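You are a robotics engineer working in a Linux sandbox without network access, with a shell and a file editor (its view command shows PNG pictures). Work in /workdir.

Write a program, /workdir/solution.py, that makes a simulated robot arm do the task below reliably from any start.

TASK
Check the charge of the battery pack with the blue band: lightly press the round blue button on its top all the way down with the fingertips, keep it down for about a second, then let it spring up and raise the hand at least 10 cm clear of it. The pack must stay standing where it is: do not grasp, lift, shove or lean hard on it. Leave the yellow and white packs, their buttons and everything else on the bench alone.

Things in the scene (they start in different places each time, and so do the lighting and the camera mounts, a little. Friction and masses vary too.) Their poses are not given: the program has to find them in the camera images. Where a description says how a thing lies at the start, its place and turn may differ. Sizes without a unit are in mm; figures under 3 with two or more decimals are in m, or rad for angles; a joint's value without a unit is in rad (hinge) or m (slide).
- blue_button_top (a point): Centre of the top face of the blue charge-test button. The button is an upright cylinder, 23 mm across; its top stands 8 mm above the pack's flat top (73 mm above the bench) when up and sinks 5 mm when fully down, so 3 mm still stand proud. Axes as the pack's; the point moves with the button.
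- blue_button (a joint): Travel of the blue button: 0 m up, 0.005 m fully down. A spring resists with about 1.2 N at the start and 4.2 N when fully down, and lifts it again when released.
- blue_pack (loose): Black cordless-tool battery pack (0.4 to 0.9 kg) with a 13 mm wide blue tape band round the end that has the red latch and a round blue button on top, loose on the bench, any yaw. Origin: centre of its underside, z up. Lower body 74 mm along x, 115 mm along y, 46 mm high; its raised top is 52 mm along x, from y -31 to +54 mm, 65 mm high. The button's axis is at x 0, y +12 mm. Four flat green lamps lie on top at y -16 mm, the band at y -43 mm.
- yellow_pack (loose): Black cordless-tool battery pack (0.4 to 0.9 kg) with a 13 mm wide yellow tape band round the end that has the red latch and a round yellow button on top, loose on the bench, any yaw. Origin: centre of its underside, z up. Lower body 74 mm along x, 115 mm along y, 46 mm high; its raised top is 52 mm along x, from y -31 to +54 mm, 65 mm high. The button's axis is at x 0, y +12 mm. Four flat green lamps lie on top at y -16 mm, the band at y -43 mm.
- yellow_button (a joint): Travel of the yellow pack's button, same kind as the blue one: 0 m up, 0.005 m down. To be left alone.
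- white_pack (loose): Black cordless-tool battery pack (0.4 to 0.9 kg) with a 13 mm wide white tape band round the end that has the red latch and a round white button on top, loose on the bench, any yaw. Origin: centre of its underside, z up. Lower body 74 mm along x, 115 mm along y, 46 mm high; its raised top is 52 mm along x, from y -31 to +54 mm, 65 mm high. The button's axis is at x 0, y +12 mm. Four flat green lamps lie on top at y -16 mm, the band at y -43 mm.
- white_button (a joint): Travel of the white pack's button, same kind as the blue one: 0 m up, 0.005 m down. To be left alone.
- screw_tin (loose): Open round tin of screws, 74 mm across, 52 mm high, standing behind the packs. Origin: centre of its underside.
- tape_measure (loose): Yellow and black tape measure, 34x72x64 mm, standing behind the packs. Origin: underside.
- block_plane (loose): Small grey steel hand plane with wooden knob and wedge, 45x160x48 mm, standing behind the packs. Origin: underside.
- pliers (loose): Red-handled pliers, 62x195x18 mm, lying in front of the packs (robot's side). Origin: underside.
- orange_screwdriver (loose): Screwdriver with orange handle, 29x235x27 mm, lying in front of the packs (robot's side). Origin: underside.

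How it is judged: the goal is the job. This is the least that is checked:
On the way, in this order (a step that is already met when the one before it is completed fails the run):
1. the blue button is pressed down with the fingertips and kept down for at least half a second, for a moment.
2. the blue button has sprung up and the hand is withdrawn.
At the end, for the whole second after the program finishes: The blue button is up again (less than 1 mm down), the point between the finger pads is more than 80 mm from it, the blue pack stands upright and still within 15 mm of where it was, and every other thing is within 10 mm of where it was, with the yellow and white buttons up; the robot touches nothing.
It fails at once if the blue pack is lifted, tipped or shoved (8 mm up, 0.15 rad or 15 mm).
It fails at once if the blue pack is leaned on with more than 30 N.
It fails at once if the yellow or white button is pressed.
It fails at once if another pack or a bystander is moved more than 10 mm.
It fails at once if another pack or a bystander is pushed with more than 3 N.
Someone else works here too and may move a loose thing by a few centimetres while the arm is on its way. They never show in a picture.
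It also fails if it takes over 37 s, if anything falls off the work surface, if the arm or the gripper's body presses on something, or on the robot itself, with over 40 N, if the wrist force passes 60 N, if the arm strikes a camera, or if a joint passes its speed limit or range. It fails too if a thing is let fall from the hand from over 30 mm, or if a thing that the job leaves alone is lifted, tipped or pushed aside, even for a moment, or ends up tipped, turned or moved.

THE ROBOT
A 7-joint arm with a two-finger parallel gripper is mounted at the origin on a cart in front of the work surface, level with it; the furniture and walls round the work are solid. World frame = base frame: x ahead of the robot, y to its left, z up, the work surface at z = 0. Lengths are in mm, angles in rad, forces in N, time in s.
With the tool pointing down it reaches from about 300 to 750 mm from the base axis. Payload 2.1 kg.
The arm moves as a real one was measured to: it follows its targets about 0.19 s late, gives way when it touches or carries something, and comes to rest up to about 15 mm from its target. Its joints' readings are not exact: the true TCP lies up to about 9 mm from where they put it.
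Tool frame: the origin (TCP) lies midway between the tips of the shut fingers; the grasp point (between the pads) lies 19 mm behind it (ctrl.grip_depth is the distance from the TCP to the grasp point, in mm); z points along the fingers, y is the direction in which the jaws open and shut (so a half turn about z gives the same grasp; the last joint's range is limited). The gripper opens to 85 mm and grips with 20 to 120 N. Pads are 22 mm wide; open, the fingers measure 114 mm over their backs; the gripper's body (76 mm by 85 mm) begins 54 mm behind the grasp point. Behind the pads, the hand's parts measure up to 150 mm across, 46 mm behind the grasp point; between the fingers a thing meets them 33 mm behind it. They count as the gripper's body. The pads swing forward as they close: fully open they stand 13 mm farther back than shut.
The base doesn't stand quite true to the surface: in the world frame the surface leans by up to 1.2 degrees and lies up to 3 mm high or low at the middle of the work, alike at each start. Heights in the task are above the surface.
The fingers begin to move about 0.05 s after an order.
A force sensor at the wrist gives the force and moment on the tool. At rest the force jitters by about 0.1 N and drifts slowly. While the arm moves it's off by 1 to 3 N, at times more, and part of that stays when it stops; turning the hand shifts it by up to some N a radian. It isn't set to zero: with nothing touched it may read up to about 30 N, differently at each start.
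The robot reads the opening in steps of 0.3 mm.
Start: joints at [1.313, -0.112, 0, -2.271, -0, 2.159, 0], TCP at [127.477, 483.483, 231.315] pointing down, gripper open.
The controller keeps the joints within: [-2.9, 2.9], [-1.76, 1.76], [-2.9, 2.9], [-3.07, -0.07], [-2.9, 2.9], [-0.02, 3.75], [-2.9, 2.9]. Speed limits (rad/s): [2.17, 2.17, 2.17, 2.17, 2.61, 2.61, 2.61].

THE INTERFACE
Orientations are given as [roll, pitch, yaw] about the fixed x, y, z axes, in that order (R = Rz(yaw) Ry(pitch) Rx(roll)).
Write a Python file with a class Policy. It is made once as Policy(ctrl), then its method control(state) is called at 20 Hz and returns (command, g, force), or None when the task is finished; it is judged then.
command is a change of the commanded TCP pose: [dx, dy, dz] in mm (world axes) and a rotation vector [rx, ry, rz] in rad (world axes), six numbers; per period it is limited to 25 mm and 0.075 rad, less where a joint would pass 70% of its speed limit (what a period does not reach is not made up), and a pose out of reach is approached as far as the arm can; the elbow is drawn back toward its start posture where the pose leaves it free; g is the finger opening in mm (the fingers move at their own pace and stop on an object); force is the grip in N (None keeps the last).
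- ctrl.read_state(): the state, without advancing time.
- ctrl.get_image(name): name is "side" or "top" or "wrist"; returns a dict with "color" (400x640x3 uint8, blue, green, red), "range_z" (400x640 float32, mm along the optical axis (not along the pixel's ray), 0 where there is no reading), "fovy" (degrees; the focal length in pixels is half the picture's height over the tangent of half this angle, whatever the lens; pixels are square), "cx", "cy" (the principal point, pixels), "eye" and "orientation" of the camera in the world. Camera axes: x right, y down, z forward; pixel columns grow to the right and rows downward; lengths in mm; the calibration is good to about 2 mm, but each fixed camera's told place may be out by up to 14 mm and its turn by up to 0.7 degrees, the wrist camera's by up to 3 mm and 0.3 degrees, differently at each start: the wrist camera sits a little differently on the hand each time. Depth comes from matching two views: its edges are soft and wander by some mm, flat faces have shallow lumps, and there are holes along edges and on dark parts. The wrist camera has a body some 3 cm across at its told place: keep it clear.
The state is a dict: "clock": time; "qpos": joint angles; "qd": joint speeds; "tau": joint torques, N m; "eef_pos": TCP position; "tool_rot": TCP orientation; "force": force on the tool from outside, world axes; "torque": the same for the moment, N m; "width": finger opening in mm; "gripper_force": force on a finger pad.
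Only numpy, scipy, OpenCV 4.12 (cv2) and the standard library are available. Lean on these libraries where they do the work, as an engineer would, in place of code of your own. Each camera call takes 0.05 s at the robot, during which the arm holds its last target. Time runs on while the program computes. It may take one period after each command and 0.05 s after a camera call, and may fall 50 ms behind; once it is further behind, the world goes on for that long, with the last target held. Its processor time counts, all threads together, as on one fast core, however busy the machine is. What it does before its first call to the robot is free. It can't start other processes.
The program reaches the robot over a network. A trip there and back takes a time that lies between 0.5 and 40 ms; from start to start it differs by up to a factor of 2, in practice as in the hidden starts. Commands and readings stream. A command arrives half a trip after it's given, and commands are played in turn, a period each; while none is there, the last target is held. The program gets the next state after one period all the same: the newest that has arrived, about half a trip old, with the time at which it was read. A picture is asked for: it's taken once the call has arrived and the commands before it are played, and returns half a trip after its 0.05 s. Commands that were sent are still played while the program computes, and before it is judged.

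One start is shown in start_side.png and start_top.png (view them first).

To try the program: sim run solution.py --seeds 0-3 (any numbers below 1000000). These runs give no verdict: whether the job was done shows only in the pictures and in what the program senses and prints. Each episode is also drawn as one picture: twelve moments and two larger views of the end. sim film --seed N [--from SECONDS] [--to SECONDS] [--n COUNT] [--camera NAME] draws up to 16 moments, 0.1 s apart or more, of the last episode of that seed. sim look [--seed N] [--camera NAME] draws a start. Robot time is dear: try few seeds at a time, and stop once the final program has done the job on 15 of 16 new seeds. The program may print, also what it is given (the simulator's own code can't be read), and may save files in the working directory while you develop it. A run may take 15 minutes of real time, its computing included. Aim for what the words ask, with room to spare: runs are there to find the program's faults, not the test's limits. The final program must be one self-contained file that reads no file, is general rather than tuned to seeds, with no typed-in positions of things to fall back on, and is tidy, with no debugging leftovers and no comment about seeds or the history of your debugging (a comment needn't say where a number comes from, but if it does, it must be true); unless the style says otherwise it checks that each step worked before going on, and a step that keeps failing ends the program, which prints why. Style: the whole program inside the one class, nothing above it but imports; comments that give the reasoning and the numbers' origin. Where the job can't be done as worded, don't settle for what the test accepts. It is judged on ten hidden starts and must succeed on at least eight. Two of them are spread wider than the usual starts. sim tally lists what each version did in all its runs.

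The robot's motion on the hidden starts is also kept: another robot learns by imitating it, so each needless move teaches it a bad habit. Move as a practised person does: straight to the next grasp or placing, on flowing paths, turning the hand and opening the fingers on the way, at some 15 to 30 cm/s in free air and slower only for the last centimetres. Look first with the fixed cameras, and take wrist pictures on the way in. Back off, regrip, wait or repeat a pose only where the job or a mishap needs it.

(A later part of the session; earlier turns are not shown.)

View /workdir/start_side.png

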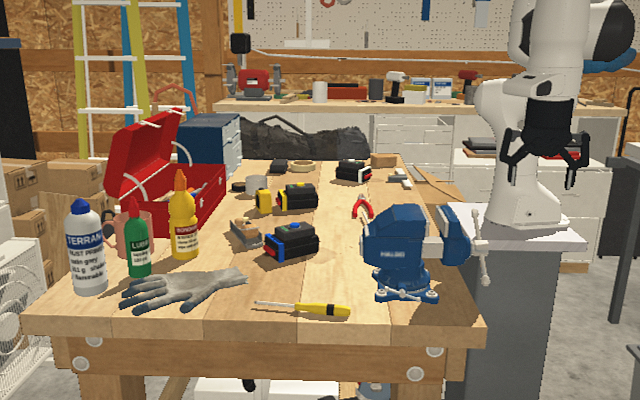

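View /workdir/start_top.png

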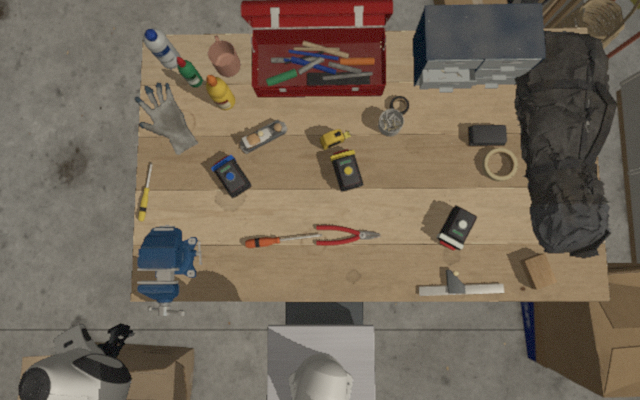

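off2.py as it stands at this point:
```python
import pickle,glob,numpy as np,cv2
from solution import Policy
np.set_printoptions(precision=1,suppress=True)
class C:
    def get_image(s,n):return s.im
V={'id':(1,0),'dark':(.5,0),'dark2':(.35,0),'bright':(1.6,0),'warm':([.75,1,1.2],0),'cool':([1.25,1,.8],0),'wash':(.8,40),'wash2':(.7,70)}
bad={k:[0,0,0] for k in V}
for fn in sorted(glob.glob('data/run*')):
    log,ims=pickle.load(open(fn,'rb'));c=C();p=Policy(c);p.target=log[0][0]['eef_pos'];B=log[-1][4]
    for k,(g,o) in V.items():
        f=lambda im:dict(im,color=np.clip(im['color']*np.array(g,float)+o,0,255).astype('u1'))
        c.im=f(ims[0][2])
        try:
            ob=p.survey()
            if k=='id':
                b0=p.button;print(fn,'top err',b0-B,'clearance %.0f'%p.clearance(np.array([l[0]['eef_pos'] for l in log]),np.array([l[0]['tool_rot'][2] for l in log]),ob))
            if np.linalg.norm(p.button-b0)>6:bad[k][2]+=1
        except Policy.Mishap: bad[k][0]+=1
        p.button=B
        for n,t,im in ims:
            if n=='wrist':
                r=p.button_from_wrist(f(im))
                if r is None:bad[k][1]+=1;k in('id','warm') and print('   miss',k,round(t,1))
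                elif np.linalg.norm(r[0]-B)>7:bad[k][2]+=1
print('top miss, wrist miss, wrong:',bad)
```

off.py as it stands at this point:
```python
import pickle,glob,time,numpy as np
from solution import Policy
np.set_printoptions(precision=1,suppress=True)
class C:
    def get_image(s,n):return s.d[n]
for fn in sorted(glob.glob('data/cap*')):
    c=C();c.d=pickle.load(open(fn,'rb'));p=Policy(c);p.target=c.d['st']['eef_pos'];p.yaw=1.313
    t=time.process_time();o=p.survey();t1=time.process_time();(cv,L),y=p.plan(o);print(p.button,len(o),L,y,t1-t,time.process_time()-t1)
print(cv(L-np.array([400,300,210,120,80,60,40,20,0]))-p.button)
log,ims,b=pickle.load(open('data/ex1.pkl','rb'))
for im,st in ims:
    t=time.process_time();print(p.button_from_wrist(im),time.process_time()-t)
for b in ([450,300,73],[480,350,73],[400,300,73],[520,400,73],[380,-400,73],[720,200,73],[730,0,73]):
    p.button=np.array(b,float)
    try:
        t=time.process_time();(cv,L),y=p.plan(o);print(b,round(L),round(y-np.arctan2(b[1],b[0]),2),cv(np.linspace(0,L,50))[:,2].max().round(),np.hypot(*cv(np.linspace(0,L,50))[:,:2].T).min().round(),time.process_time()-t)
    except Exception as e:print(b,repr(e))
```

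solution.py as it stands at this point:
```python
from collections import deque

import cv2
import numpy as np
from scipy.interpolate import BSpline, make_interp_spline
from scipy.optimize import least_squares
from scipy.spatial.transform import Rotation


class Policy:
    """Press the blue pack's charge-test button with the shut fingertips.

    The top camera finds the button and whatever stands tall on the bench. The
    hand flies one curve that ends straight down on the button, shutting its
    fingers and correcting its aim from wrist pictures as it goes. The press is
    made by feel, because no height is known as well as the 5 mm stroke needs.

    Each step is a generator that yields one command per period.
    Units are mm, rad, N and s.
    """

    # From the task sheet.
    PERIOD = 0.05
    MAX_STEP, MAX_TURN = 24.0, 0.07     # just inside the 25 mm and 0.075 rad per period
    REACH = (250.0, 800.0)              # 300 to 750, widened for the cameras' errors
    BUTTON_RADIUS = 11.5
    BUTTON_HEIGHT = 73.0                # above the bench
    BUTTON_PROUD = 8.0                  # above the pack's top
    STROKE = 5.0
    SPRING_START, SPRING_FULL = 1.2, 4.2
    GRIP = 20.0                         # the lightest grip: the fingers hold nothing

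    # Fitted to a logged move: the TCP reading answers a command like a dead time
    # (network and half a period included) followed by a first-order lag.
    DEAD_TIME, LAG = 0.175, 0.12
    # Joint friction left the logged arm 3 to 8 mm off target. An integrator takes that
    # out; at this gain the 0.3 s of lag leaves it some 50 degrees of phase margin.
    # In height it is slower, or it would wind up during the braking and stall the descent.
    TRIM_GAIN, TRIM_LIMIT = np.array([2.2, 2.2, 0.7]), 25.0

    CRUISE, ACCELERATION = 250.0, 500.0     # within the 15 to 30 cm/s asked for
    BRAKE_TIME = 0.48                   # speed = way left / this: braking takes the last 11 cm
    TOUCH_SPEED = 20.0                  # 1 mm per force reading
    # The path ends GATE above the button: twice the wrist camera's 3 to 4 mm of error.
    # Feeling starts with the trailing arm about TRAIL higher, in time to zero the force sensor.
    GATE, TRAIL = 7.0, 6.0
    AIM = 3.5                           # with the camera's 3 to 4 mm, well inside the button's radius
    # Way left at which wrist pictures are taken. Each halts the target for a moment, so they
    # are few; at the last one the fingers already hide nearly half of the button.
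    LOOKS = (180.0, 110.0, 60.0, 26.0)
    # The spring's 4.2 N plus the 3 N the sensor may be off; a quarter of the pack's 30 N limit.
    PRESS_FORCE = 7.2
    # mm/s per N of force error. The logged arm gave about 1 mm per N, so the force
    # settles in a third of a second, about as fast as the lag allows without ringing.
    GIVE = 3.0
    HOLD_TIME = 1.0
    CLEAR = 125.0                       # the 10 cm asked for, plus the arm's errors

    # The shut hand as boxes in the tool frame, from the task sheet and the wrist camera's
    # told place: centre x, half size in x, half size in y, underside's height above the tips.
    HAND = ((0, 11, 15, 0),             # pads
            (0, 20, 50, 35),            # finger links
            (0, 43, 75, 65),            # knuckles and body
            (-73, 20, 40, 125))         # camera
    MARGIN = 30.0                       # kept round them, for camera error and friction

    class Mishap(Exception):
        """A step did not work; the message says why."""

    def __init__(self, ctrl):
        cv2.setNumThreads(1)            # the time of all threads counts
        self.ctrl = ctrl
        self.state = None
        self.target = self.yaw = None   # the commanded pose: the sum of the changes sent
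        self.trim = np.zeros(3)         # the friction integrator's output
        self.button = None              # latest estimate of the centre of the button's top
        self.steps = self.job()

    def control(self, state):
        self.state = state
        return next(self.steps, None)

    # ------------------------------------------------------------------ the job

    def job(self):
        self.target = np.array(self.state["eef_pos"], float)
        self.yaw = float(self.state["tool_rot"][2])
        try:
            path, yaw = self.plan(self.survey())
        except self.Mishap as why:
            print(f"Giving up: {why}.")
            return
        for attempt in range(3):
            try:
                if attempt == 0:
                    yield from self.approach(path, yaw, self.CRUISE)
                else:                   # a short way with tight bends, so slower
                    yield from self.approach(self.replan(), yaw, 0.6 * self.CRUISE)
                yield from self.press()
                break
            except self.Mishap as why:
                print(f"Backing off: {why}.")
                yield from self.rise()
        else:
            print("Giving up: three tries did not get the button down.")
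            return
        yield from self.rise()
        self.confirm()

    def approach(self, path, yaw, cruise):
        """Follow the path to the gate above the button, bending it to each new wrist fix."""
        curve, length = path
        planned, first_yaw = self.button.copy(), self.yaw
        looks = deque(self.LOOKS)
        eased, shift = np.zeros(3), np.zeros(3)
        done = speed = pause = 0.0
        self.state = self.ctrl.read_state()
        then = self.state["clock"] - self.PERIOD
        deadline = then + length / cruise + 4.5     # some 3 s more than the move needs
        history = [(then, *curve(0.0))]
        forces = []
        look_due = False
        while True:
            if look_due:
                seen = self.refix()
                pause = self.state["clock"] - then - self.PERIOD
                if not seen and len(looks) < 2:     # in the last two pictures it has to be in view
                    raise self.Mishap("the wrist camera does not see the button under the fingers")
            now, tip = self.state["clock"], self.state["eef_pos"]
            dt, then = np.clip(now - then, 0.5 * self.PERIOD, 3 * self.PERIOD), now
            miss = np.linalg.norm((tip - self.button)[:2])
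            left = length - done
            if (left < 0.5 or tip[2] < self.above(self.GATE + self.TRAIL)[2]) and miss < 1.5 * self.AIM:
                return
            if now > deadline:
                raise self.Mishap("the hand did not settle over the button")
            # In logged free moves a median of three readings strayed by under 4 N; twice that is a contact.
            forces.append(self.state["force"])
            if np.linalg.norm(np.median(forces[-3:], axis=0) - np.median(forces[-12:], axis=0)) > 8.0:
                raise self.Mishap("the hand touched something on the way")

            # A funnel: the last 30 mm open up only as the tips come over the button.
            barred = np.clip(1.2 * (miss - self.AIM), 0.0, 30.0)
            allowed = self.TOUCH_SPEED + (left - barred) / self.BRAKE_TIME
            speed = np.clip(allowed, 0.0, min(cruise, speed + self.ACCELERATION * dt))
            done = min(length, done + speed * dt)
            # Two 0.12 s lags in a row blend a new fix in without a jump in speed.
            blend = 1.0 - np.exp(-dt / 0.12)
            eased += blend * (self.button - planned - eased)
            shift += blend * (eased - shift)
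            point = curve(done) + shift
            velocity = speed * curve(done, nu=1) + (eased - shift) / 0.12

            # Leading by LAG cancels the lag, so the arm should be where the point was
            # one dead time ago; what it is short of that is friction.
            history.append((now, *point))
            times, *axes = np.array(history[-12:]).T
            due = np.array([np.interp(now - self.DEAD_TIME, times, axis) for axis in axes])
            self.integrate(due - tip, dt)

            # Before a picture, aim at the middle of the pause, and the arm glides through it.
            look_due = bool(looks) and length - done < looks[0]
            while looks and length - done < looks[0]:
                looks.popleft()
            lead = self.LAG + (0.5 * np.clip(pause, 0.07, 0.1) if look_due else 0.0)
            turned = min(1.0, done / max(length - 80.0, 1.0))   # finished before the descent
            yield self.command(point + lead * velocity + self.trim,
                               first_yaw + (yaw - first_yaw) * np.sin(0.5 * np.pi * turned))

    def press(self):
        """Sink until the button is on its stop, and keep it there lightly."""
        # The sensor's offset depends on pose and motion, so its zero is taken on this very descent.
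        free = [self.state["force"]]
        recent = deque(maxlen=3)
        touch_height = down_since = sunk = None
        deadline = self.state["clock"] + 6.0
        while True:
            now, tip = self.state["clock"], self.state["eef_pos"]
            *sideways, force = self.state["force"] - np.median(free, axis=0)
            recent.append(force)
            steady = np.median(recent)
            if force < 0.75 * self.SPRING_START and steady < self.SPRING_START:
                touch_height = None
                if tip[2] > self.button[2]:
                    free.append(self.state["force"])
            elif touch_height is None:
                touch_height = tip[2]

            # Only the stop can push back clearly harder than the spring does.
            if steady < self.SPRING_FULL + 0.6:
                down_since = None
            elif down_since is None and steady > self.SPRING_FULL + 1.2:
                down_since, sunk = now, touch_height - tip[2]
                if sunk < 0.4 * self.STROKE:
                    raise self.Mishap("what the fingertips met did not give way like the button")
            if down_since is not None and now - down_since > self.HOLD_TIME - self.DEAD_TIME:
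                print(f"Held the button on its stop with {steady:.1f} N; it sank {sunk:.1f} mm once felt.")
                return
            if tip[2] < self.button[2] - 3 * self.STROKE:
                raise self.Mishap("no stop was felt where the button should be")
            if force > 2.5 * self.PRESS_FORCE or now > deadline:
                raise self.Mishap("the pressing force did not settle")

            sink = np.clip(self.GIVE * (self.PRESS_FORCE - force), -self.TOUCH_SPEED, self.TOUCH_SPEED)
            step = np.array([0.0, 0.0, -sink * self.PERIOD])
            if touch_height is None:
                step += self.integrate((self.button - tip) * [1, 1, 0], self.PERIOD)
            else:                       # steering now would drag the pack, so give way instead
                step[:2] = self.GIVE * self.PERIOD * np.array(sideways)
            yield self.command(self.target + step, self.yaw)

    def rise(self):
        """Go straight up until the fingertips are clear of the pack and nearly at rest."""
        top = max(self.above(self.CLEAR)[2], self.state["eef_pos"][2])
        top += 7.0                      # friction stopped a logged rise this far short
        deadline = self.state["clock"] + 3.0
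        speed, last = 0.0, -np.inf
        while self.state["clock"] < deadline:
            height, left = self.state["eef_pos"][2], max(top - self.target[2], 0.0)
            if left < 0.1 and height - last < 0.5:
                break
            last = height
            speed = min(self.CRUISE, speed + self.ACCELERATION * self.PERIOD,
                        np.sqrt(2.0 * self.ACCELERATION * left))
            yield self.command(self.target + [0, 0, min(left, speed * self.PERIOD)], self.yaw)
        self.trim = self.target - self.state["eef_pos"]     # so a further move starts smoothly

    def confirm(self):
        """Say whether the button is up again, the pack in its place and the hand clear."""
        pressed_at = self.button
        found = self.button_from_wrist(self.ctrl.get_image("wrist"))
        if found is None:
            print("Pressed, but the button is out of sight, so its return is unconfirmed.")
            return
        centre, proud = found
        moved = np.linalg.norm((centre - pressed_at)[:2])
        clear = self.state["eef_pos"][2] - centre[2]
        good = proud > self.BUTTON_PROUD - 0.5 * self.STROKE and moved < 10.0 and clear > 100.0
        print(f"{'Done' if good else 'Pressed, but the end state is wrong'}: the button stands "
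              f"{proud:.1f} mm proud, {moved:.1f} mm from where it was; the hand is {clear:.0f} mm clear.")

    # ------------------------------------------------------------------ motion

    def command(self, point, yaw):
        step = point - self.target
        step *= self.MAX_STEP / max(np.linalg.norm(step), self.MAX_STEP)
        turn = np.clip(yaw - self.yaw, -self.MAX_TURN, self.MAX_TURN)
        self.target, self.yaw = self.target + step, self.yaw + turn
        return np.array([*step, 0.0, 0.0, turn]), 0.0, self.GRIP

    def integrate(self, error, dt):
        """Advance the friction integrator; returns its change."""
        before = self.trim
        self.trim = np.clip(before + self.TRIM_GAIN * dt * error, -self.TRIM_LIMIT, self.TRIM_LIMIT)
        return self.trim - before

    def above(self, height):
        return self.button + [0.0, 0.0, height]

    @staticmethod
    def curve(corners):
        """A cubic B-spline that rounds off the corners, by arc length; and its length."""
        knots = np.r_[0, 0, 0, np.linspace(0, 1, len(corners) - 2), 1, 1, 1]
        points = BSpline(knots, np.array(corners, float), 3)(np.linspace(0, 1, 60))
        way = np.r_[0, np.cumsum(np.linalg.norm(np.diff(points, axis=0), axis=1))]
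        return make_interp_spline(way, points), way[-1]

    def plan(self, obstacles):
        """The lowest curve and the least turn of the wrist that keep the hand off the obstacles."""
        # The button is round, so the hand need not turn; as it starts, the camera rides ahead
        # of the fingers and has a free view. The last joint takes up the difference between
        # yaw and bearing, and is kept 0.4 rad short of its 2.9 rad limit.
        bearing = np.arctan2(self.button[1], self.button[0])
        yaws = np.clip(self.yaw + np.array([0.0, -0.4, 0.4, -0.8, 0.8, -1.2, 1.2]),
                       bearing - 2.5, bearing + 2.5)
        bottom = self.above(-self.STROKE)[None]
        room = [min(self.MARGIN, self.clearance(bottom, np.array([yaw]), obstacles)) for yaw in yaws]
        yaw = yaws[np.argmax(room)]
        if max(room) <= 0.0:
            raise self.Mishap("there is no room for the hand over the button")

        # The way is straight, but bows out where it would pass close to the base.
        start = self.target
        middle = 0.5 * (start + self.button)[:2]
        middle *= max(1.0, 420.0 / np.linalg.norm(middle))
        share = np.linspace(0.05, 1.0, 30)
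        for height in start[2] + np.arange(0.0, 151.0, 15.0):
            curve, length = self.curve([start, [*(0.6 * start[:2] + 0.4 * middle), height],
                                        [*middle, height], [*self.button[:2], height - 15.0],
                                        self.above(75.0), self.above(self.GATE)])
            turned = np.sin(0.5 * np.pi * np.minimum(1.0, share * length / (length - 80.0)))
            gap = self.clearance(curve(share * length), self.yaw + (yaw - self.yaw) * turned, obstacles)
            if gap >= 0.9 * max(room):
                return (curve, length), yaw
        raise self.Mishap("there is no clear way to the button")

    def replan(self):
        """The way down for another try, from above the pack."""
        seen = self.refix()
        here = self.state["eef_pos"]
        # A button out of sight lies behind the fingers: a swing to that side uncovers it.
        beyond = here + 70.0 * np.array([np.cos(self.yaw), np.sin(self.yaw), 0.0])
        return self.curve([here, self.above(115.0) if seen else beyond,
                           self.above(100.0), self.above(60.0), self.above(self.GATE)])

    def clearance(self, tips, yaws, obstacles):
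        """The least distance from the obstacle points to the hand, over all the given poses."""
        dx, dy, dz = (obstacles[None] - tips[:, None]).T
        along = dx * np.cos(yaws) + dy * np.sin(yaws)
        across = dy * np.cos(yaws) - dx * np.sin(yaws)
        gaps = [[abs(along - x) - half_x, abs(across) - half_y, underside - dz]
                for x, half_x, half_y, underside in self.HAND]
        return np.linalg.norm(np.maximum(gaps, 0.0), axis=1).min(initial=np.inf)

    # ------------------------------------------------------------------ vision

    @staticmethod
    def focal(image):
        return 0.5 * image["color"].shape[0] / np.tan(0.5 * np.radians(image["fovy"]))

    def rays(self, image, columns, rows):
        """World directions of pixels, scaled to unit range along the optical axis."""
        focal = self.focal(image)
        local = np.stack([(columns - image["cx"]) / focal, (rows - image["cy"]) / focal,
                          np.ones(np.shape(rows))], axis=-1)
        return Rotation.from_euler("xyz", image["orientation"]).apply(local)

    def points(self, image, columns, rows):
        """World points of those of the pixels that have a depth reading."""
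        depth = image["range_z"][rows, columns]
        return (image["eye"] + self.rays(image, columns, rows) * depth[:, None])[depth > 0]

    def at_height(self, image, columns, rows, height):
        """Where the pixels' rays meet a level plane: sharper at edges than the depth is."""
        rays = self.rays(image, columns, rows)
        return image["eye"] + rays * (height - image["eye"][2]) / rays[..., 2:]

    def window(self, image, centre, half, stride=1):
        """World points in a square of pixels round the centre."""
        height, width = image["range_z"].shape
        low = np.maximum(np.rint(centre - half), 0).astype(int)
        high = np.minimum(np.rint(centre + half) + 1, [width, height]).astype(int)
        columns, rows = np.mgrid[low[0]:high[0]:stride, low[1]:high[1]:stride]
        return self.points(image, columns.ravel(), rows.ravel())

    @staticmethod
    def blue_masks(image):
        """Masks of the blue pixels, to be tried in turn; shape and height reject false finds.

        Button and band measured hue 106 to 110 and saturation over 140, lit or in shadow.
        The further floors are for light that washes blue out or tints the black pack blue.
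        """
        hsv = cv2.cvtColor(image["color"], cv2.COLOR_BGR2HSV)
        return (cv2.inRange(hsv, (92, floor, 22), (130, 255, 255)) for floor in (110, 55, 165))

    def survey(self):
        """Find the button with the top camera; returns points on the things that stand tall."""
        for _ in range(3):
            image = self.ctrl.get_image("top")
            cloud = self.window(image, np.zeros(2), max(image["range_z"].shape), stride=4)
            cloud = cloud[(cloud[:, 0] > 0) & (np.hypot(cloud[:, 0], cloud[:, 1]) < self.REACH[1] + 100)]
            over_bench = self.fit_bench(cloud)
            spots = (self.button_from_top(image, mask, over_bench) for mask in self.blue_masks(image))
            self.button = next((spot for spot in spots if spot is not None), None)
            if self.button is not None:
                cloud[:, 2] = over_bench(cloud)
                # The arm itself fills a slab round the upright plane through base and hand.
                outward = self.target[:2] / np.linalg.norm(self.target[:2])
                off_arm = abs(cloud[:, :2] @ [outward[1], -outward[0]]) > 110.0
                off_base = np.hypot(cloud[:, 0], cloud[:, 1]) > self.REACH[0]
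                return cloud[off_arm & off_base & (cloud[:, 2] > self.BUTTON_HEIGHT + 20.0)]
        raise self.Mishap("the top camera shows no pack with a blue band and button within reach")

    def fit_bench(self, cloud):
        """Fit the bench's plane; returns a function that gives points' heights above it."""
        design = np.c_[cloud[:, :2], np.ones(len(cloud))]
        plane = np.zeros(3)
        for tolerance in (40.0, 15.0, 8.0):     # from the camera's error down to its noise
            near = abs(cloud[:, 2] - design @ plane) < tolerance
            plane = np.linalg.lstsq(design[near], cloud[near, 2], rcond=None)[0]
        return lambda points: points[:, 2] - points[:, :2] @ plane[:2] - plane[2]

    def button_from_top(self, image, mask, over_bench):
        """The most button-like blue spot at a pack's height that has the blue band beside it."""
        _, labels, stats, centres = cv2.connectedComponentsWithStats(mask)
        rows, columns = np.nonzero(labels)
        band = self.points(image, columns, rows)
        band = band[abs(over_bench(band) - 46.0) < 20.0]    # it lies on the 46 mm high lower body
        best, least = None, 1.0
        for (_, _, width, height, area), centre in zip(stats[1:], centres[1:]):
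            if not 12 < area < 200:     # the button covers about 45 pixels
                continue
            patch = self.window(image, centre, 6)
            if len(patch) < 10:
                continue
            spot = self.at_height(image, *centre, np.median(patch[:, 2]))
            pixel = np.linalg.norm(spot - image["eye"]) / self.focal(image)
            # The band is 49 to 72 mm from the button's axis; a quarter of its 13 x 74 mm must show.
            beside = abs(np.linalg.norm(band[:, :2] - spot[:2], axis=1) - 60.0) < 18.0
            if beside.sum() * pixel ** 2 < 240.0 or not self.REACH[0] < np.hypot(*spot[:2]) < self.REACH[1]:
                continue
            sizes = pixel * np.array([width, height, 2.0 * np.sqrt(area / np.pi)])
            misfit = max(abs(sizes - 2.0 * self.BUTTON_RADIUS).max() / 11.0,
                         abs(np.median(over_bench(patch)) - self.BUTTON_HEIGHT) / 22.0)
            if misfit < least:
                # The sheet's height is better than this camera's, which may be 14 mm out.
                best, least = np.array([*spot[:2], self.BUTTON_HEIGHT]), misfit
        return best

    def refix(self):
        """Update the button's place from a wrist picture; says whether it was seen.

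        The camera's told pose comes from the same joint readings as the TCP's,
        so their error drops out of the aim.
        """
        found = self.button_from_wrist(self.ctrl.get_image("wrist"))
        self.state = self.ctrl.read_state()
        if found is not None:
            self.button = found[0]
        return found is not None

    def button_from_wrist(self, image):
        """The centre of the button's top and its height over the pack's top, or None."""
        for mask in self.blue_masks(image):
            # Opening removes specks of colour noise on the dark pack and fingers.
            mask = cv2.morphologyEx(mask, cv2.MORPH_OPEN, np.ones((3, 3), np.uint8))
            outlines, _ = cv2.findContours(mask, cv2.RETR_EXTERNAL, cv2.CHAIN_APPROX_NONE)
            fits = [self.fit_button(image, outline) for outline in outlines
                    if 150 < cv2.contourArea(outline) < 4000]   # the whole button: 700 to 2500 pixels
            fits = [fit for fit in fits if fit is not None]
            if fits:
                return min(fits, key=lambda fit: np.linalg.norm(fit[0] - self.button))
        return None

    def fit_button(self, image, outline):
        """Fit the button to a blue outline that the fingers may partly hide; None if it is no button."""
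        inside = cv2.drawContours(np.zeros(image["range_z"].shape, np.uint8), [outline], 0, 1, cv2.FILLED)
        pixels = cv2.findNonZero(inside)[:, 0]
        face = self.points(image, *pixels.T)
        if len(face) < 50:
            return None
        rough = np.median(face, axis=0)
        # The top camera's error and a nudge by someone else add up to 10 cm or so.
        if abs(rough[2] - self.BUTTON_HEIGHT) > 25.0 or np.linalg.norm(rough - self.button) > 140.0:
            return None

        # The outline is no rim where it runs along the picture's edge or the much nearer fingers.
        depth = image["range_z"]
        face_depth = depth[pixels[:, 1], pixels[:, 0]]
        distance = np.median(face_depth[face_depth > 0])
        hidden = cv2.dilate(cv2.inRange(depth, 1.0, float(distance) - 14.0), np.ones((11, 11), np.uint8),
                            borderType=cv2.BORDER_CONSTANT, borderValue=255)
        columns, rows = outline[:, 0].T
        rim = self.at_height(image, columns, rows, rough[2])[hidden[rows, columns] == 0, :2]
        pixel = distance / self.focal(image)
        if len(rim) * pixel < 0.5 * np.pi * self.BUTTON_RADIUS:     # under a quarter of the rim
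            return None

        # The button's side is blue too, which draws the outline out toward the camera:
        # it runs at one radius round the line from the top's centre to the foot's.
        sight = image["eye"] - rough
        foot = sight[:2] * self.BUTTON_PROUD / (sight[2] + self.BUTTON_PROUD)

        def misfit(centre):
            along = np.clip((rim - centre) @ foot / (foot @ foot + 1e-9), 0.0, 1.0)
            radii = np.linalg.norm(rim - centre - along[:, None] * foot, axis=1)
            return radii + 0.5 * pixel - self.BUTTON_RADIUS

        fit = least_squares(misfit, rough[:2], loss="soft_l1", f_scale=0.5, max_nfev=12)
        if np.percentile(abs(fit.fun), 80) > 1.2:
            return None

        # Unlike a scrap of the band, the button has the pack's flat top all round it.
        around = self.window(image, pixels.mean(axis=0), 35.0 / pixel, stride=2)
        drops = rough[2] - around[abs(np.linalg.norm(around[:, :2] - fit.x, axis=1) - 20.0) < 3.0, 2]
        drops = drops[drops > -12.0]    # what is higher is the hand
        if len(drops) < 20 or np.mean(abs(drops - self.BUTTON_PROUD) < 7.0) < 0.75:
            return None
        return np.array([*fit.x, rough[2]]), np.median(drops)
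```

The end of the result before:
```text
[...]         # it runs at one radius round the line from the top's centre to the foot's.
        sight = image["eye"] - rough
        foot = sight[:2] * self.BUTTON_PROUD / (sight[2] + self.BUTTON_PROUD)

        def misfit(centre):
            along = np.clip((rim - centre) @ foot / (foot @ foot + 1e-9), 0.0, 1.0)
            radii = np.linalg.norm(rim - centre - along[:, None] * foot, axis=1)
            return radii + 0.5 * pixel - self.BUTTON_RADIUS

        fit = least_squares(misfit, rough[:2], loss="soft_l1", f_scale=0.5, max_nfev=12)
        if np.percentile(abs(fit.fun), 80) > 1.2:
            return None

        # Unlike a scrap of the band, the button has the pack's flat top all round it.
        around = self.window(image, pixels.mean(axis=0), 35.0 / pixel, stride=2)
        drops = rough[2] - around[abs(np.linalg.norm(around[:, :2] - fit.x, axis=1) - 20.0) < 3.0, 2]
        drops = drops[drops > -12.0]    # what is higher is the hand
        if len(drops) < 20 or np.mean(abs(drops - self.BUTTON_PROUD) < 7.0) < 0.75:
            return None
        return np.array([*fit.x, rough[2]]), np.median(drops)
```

```bash
cd /workdir; cat > off3.py <<'E'
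import pickle,glob,numpy as np,cv2,solution
from solution import Policy
ls=solution.least_squares;R=[]
def f(*a,**k):
    r=ls(*a,**k);R.append(round(float(np.percentile(abs(r.fun),80)),2));return r
solution.least_squares=f;o=[]
for fn in sorted(glob.glob('data/run*')):
    log,ims=pickle.load(open(fn,'rb'));p=Policy(None);p.button=log[-1][4];A=[]
    for n,t,im in ims:
        if n!='wrist':continue
        R.clear();r=p.button_from_wrist(im);A.append(list(R));R.clear()
        w=dict(im,color=np.clip(im['color']*np.array([.75,1,1.2]),0,255).astype('u1'))
        if r is not None and p.button_from_wrist(w) is None:
            q=solution.Rotation.from_euler('xyz',im['orientation']).inv().apply(r[0]-im['eye']);u=(q[:2]/q[2]*p.focal(im)+[im['cx'],im['cy']]).astype(int)
            print('   warm',R,cv2.cvtColor(w['color'],cv2.COLOR_BGR2HSV)[u[1]-8,u[0]],cv2.cvtColor(im['color'],cv2.COLOR_BGR2HSV)[u[1]-8,u[0]])
    print(fn,A)
E
python3 off3.py
```

```text
   warm [1.3, 3.92, 1.25, 3.91, 6.46] [ 99 152 149] [106 191 199]
data/run_11484.pkl [[1.15, 3.89], [0.95, 23.8], [0.82, 23.73], [0.91, 23.49], [0.94, 24.41]]
   warm [3.03, 1.27, 3.47, 14.93] [102 198  72] [107 218  97]
data/run_23477.pkl [[0.92], [1.07], [0.46], [1.16], [0.99, 23.21]]
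   warm [14.29, 1.61, 15.22, 1.34, 15.31, 1.74] [ 99 190 117] [105 214 156]
data/run_24290.pkl [[23.04, 1.07], [24.37, 1.02], [27.57, 1.03], [15.22, 1.33, 15.3, 1.12], [28.41, 1.1]]
   warm [21.04, 1.24, 22.23] [105 108  73] [109 164  98]
data/run_30946.pkl [[], [0.97, 4.85], [0.94, 21.62], [0.9, 19.15], [1.08, 23.88]]
   warm [22.4, 1.52, 27.59, 1.33, 13.59, 2.61] [ 99 204 125] [105 223 167]
   warm [4.44, 2.24, 5.5, 1.43] [103 154  78] [108 192 105]
   warm [8.77, 1.91, 8.76, 1.22] [103 171  79] [108 202 106]
data/run_34914.pkl [[27.85, 1.19], [5.34, 1.15], [3.05, 5.2, 1.88], [8.58, 1.2, 10.79, 0.82], [24.32, 0.85], [19.65, 0.97], [7.55, 0.56], [26.22, 1.02]]
data/run_35088.pkl [[1.05, 23.19], [0.96, 23.01], [0.98, 27.49], [0.92, 28.1], [0.95, 25.41]]
data/run_37929.pkl [[27.14, 1.17], [23.17, 0.87], [0.45], [0.55], [6.34, 0.97], [5.76, 1.01], [4.28, 0.91], [2.35, 0.89], [0.35], [24.11, 0.91]]
   warm [1.66, 1.25, 2.16] [102 220  66] [107 232  89]
data/run_40845.pkl [[1.09], [0.95, 5.45], [19.61, 0.79], [9.57, 0.64], [27.76, 0.86]]
   warm [3.43, 25.0, 1.54, 25.23, 4.39, 24.61] [100 193 147] [106 216 196]
   warm [3.15, 22.84, 1.39, 23.01, 4.13, 22.61] [100 194 141] [106 216 189]
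data/run_8245.pkl [[1.09, 25.28], [0.92, 23.26], [0.98, 22.79], [0.98], [0.81, 22.92]]
```

```bash
cd /workdir; cat > off4.py <<'E'
import pickle,glob,numpy as np
src=open('solution.py').read()
D=[pickle.load(open(fn,'rb')) for fn in sorted(glob.glob('data/run*'))]
for h in (8,6.5,5):
  for o in (0.5,0,-0.5,-1):
    s=src.replace("foot = sight[:2] * self.BUTTON_PROUD",f"foot = sight[:2] * {h}").replace("radii + 0.5 * pixel",f"radii + {o} * pixel").replace("80) > 1.2","80) > 2.0").replace("np.median(drops)\n","np.percentile(abs(fit.fun), 80)\n")
    g={};exec(s,g);R=[];E=[]
    for log,ims in D:
        p=g['Policy'](None);p.button=log[-1][4]
        r=[p.button_from_wrist(im) for n,t,im in ims if n=='wrist'];R+=[x[1] for x in r if x];E.append((r[-2][0]-r[-3][0])[:2])
    print(h,o,len(R),np.round(np.percentile(R,[50,90,100]),2),np.mean(E,0).round(1))
E
python3 off4.py
```

```text
8 0.5 51 [0.96 1.15 1.33] [0.3 0.8]
8 0 51 [1.28 1.55 1.74] [0.4 0.9]
8 -0.5 51 [1.72 1.93 1.99] [0.4 0.9]
Traceback (most recent call last):
  File "/workdir/off4.py", line 10, in <module>
    r=[p.button_from_wrist(im) for n,t,im in ims if n=='wrist'];R+=[x[1] for x in r if x];E.append((r[-2][0]-r[-3][0])[:2])
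                                                                                                    ~~~~~^^^
TypeError: 'NoneType' object is not subscriptable
```

```bash
cd /workdir; sed -i 's/for h in (8,6.5,5)/for h in (8,7,6,5)/; s/for o in (0.5,0,-0.5,-1)/for o in (0.5,1,1.5)/' off4.py; python3 off4.py
```

```text
8 0.5 51 [0.96 1.15 1.33] [0.3 0.8]
8 1 51 [0.65 0.78 0.94] [0.3 0.7]
8 1.5 51 [0.4  0.53 0.7 ] [0.2 0.6]
7 0.5 51 [0.85 0.98 1.12] [0.3 0.7]
7 1 51 [0.54 0.66 0.78] [0.2 0.7]
7 1.5 51 [0.34 0.45 0.54] [0.2 0.6]
6 0.5 51 [0.73 0.87 0.93] [0.2 0.7]
6 1 51 [0.43 0.56 0.63] [0.2 0.6]
6 1.5 51 [0.31 0.45 0.62] [0.2 0.5]
5 0.5 51 [0.62 0.77 0.8 ] [0.2 0.6]
5 1 51 [0.35 0.46 0.51] [0.1 0.5]
5 1.5 51 [0.32 0.56 0.83] [0.1 0.5]
```

```bash
cd /workdir; python3 - <<'E'
s=open('solution.py').read()
def rep(a,b):
    global s
    assert s.count(a)==1,a
    s=s.replace(a,b)
rep('''to the foot's.
''','''to the foot's. Fitted to
        # wrist pictures: 6 mm of the side show above its grey collar, and the outline lies a pixel inside.
''')
rep("sight[:2] * self.BUTTON_PROUD / (sight[2] + self.BUTTON_PROUD)","sight[:2] * 6.0 / (sight[2] + 6.0)")
rep("radii + 0.5 * pixel","radii + pixel")
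rep("80) > 1.2:","80) > 1.6:   # real buttons measured about 0.5 mm")
rep('''    # The shut hand as boxes in the tool frame, from the task sheet and the wrist camera's
    # told place: centre x, half size in x, half size in y, underside's height above the tips.''','''    # The shut hand as boxes in the tool frame, estimated from the task sheet, wrist pictures and the
    # camera's told place: centre x, half size in x, half size in y, underside's height above the tips.''')
rep("settles in a third of a second, about as fast as the lag allows without ringing.","follows with a time constant of a third of a second, no faster than the arm's lag.")
rep("# friction stopped a logged rise this far short","# friction held a logged slow rise this far back")
rep("# within the 15 to 30 cm/s asked for","# within the 15 to 30 cm/s asked for, reached in 0.5 s")
rep('''        # The way is straight, but bows out where it would pass close to the base.
''','''        # The way is straight, but bows out to stay well outside the 300 mm inner reach.
        # It runs level at the start's height, or higher if need be, and bends down over the button.
''')
rep('deadline = self.state["clock"] + 6.0','deadline = self.state["clock"] + 6.0    # a press takes under 3 s')
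open('solution.py','w').write(s)
E
python3 off2.py | tail -1; python3 off.py | tail -7; sim run solution.py --seeds 100-107
```

```text
top miss, wrist miss, wrong: {'id': [0, 2, 0], 'dark': [0, 2, 0], 'dark2': [0, 2, 0], 'bright': [0, 2, 0], 'warm': [0, 2, 0], 'cool': [0, 2, 0], 'wash': [0, 2, 0], 'wash2': [0, 2, 0]}
[450, 300, 73] 474 0.72 230.0 482.0 0.0021396580000001553
[480, 350, 73] 480 1.48 230.0 496.0 0.0019115670000000584
[400, 300, 73] 433 0.67 230.0 472.0 0.0018242339999998691
[520, 400, 73] 503 1.86 230.0 499.0 0.0017675770000000757
[380, -400, 73] 1035 2.12 230.0 363.0 0.0016699239999999893
[720, 200, 73] 749 1.04 230.0 490.0 0.0017661799999999506
[730, 0, 73] 862 1.31 230.0 456.0 0.0017544990000000205
seed 100: ran (9.42 s)
  peaks (forces smoothed over 0.04 s; joint_speed as a share of its limit): {'wrist_N': 10.24, 'joint_speed': 0.32}
  printed:
    Held the button on its stop with 7.4 N; it sank 5.1 mm once felt.
    Done: the button stands 7.8 mm proud, 1.7 mm from where it was; the hand is 129 mm clear.
seed 101: ran (9.66 s)
  peaks (forces smoothed over 0.04 s; joint_speed as a share of its limit): {'wrist_N': 8.88, 'joint_speed': 0.31}
  printed:
    Held the button on its stop with 7.1 N; it sank 4.3 mm once felt.
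    Done: the button stands 7.6 mm proud, 2.0 mm from where it was; the hand is 130 mm clear.
seed 102: ran (8.62 s)
  peaks (forces smoothed over 0.04 s; joint_speed as a share of its limit): {'wrist_N': 10.6, 'joint_speed': 0.28}
  printed:
    Held the button on its stop with 7.2 N; it sank 4.9 mm once felt.
    Done: the button stands 7.8 mm proud, 1.9 mm from where it was; the hand is 130 mm clear.
seed 103: ran (9.72 s)
  peaks (forces smoothed over 0.04 s; joint_speed as a share of its limit): {'wrist_N': 8.95, 'joint_speed': 0.37}
  printed:
    Held the button on its stop with 7.0 N; it sank 5.2 mm once felt.
    Done: the button stands 7.6 mm proud, 2.1 mm from where it was; the hand is 130 mm clear.
seed 104: ran (8.38 s)
  peaks (forces smoothed over 0.04 s; joint_speed as a share of its limit): {'wrist_N': 9.16, 'joint_speed': 0.3}
  printed:
    Held the button on its stop with 7.7 N; it sank 4.7 mm once felt.
    Done: the button stands 7.8 mm proud, 1.7 mm from where it was; the hand is 130 mm clear.
seed 105: ran (8.95 s)
  peaks (forces smoothed over 0.04 s; joint_speed as a share of its limit): {'wrist_N': 10.4, 'joint_speed': 0.33}
  printed:
    Held the button on its stop with 6.9 N; it sank 5.2 mm once felt.
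    Done: the button stands 7.7 mm proud, 2.3 mm from where it was; the hand is 129 mm clear.
seed 106: ran (9.78 s)
  peaks (forces smoothed over 0.04 s; joint_speed as a share of its limit): {'wrist_N': 8.84, 'joint_speed': 0.31}
  printed:
    Held the button on its stop with 7.2 N; it sank 4.9 mm once felt.
    Done: the button stands 7.8 mm proud, 2.7 mm from where it was; the hand is 130 mm clear.
seed 107: ran (8.02 s)
  peaks (forces smoothed over 0.04 s; joint_speed as a share of its limit): {'wrist_N': 9.28, 'joint_speed': 0.29}
  printed:
    Held the button on its stop with 7.5 N; it sank 5.2 mm once felt.
    Done: the button stands 7.8 mm proud, 2.2 mm from where it was; the hand is 130 mm clear.
seed 100 drawn, picture: /workdir/pics/film_28_100.png
seed 101 drawn, picture: /workdir/pics/film_28_101.png
seed 102 drawn, picture: /workdir/pics/film_28_102.png
seed 103 drawn, picture: /workdir/pics/film_28_103.png
seed 104 drawn, picture: /workdir/pics/film_28_104.png
seed 105 drawn, picture: /workdir/pics/film_28_105.png
seed 106 drawn, picture: /workdir/pics/film_28_106.png
seed 107 drawn, picture: /workdir/pics/film_28_107.png
8 run
```

```bash
cd /workdir; sim run solution.py --seeds 108-115 | grep -v drawn; sim tally; python3 - <<'E'
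import cv2,glob,numpy as np
o=[cv2.resize(cv2.imread(glob.glob(f'/workdir/pics/film_*_{s}.png')[0])[675:],(660,248),interpolation=cv2.INTER_AREA) for s in range(100,116)]
o+=[o[0]*0]*2
cv2.imwrite('/workdir/pics/a.png',np.vstack([np.hstack(o[i:i+3]) for i in range(0,18,3)]))
E
```

View /workdir/pics/a.png

```text
seed 108: ran (9.57 s)
  peaks (forces smoothed over 0.04 s; joint_speed as a share of its limit): {'wrist_N': 9.29, 'joint_speed': 0.33}
  printed:
    Held the button on its stop with 7.1 N; it sank 4.8 mm once felt.
    Done: the button stands 7.8 mm proud, 2.0 mm from where it was; the hand is 129 mm clear.
seed 109: ran (10.31 s)
  peaks (forces smoothed over 0.04 s; joint_speed as a share of its limit): {'wrist_N': 9.06, 'joint_speed': 0.39}
  printed:
    Held the button on its stop with 7.3 N; it sank 5.3 mm once felt.
    Done: the button stands 7.6 mm proud, 2.9 mm from where it was; the hand is 131 mm clear.
seed 110: ran (8.65 s)
  peaks (forces smoothed over 0.04 s; joint_speed as a share of its limit): {'wrist_N': 10.43, 'joint_speed': 0.42}
  printed:
    Held the button on its stop with 7.1 N; it sank 4.8 mm once felt.
    Done: the button stands 7.6 mm proud, 2.0 mm from where it was; the hand is 129 mm clear.
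seed 111: ran (9.52 s)
  peaks (forces smoothed over 0.04 s; joint_speed as a share of its limit): {'wrist_N': 9.76, 'joint_speed': 0.32}
  printed:
    Held the button on its stop with 6.8 N; it sank 5.1 mm once felt.
    Done: the button stands 7.5 mm proud, 2.5 mm from where it was; the hand is 129 mm clear.
seed 112: ran (8.3 s)
  peaks (forces smoothed over 0.04 s; joint_speed as a share of its limit): {'wrist_N': 9.11, 'joint_speed': 0.26}
  printed:
    Held the button on its stop with 7.6 N; it sank 4.9 mm once felt.
    Done: the button stands 7.6 mm proud, 2.5 mm from where it was; the hand is 131 mm clear.
seed 113: ran (8.71 s)
  peaks (forces smoothed over 0.04 s; joint_speed as a share of its limit): {'wrist_N': 9.84, 'joint_speed': 0.26}
  printed:
    Held the button on its stop with 7.5 N; it sank 4.5 mm once felt.
    Done: the button stands 7.6 mm proud, 2.1 mm from where it was; the hand is 130 mm clear.
seed 114: ran (8.56 s)
  peaks (forces smoothed over 0.04 s; joint_speed as a share of its limit): {'wrist_N': 10.19, 'joint_speed': 0.4}
  printed:
    Held the button on its stop with 7.2 N; it sank 4.7 mm once felt.
    Done: the button stands 7.8 mm proud, 2.2 mm from where it was; the hand is 129 mm clear.
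seed 115: ran (8.52 s)
  peaks (forces smoothed over 0.04 s; joint_speed as a share of its limit): {'wrist_N': 10.44, 'joint_speed': 0.35}
  printed:
    Held the button on its stop with 7.1 N; it sank 4.5 mm once felt.
    Done: the button stands 7.5 mm proud, 2.4 mm from where it was; the hand is 129 mm clear.
8 run
version 1, cap.py: 4 runs, on seeds 0-3; peak wrist force 0 N, highest fall 0 mm, largest shift of a thing to be left alone 0 mm
version 2, ex1.py: 1 runs, on seeds 0; peak wrist force 2 N, highest fall 0 mm, largest shift of a thing to be left alone 0 mm
version 3, dev.py: 2 runs, on seeds 0-1; peak wrist force 10 N, highest fall 0 mm, largest shift of a thing to be left alone 2 mm
version 4, dev.py: 3 runs, on seeds 2-4; peak wrist force 10 N, highest fall 0 mm, largest shift of a thing to be left alone 5 mm
version 5, faultA.py: 1 runs, on seeds 4; peak wrist force 9 N, highest fall 0 mm, largest shift of a thing to be left alone 1 mm
version 6, faultB.py: 1 runs, on seeds 3; peak wrist force 10 N, highest fall 0 mm, largest shift of a thing to be left alone 0 mm
version 7, faultA.py: 1 runs, on seeds 2; peak wrist force 11 N, highest fall 0 mm, largest shift of a thing to be left alone 0 mm
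version 8, faultB.py: 1 runs, on seeds 3; peak wrist force 10 N, highest fall 0 mm, largest shift of a thing to be left alone 1 mm
version 9, dev.py: 4 runs, on seeds 10-13; peak wrist force 10 N, highest fall 0 mm, largest shift of a thing to be left alone 1 mm
version 10, dev.py: 2 runs, on seeds 10-11; peak wrist force 10 N, highest fall 0 mm, largest shift of a thing to be left alone 0 mm
version 11, solution.py as it stands: 16 runs, on seeds 100-115; peak wrist force 11 N, highest fall 0 mm, largest shift of a thing to be left alone 1 mm
```

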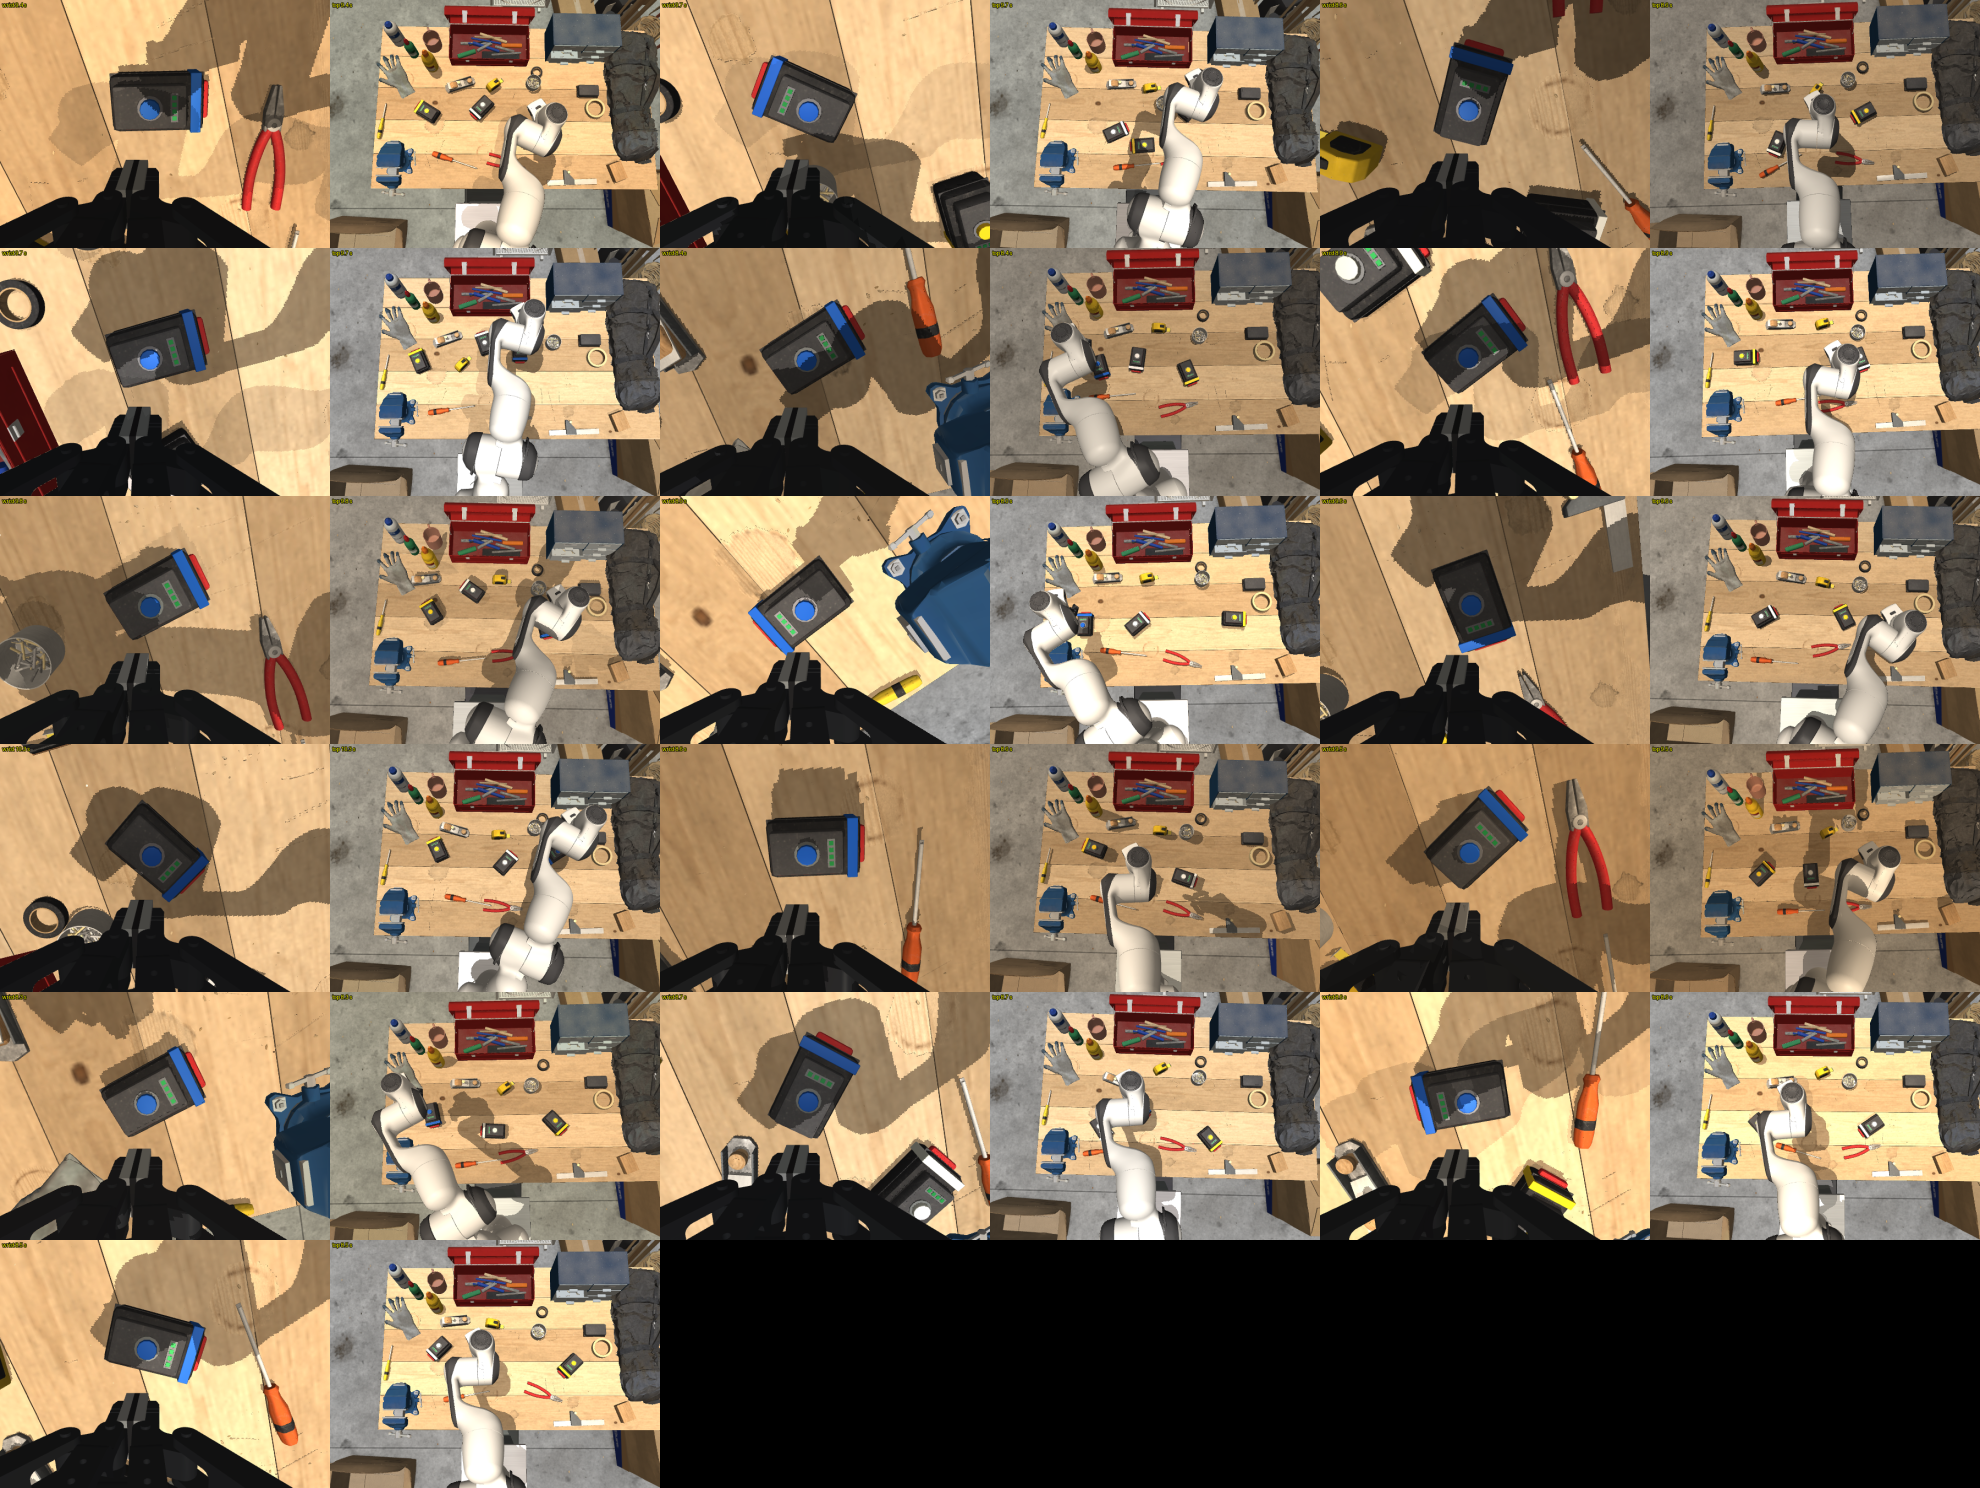

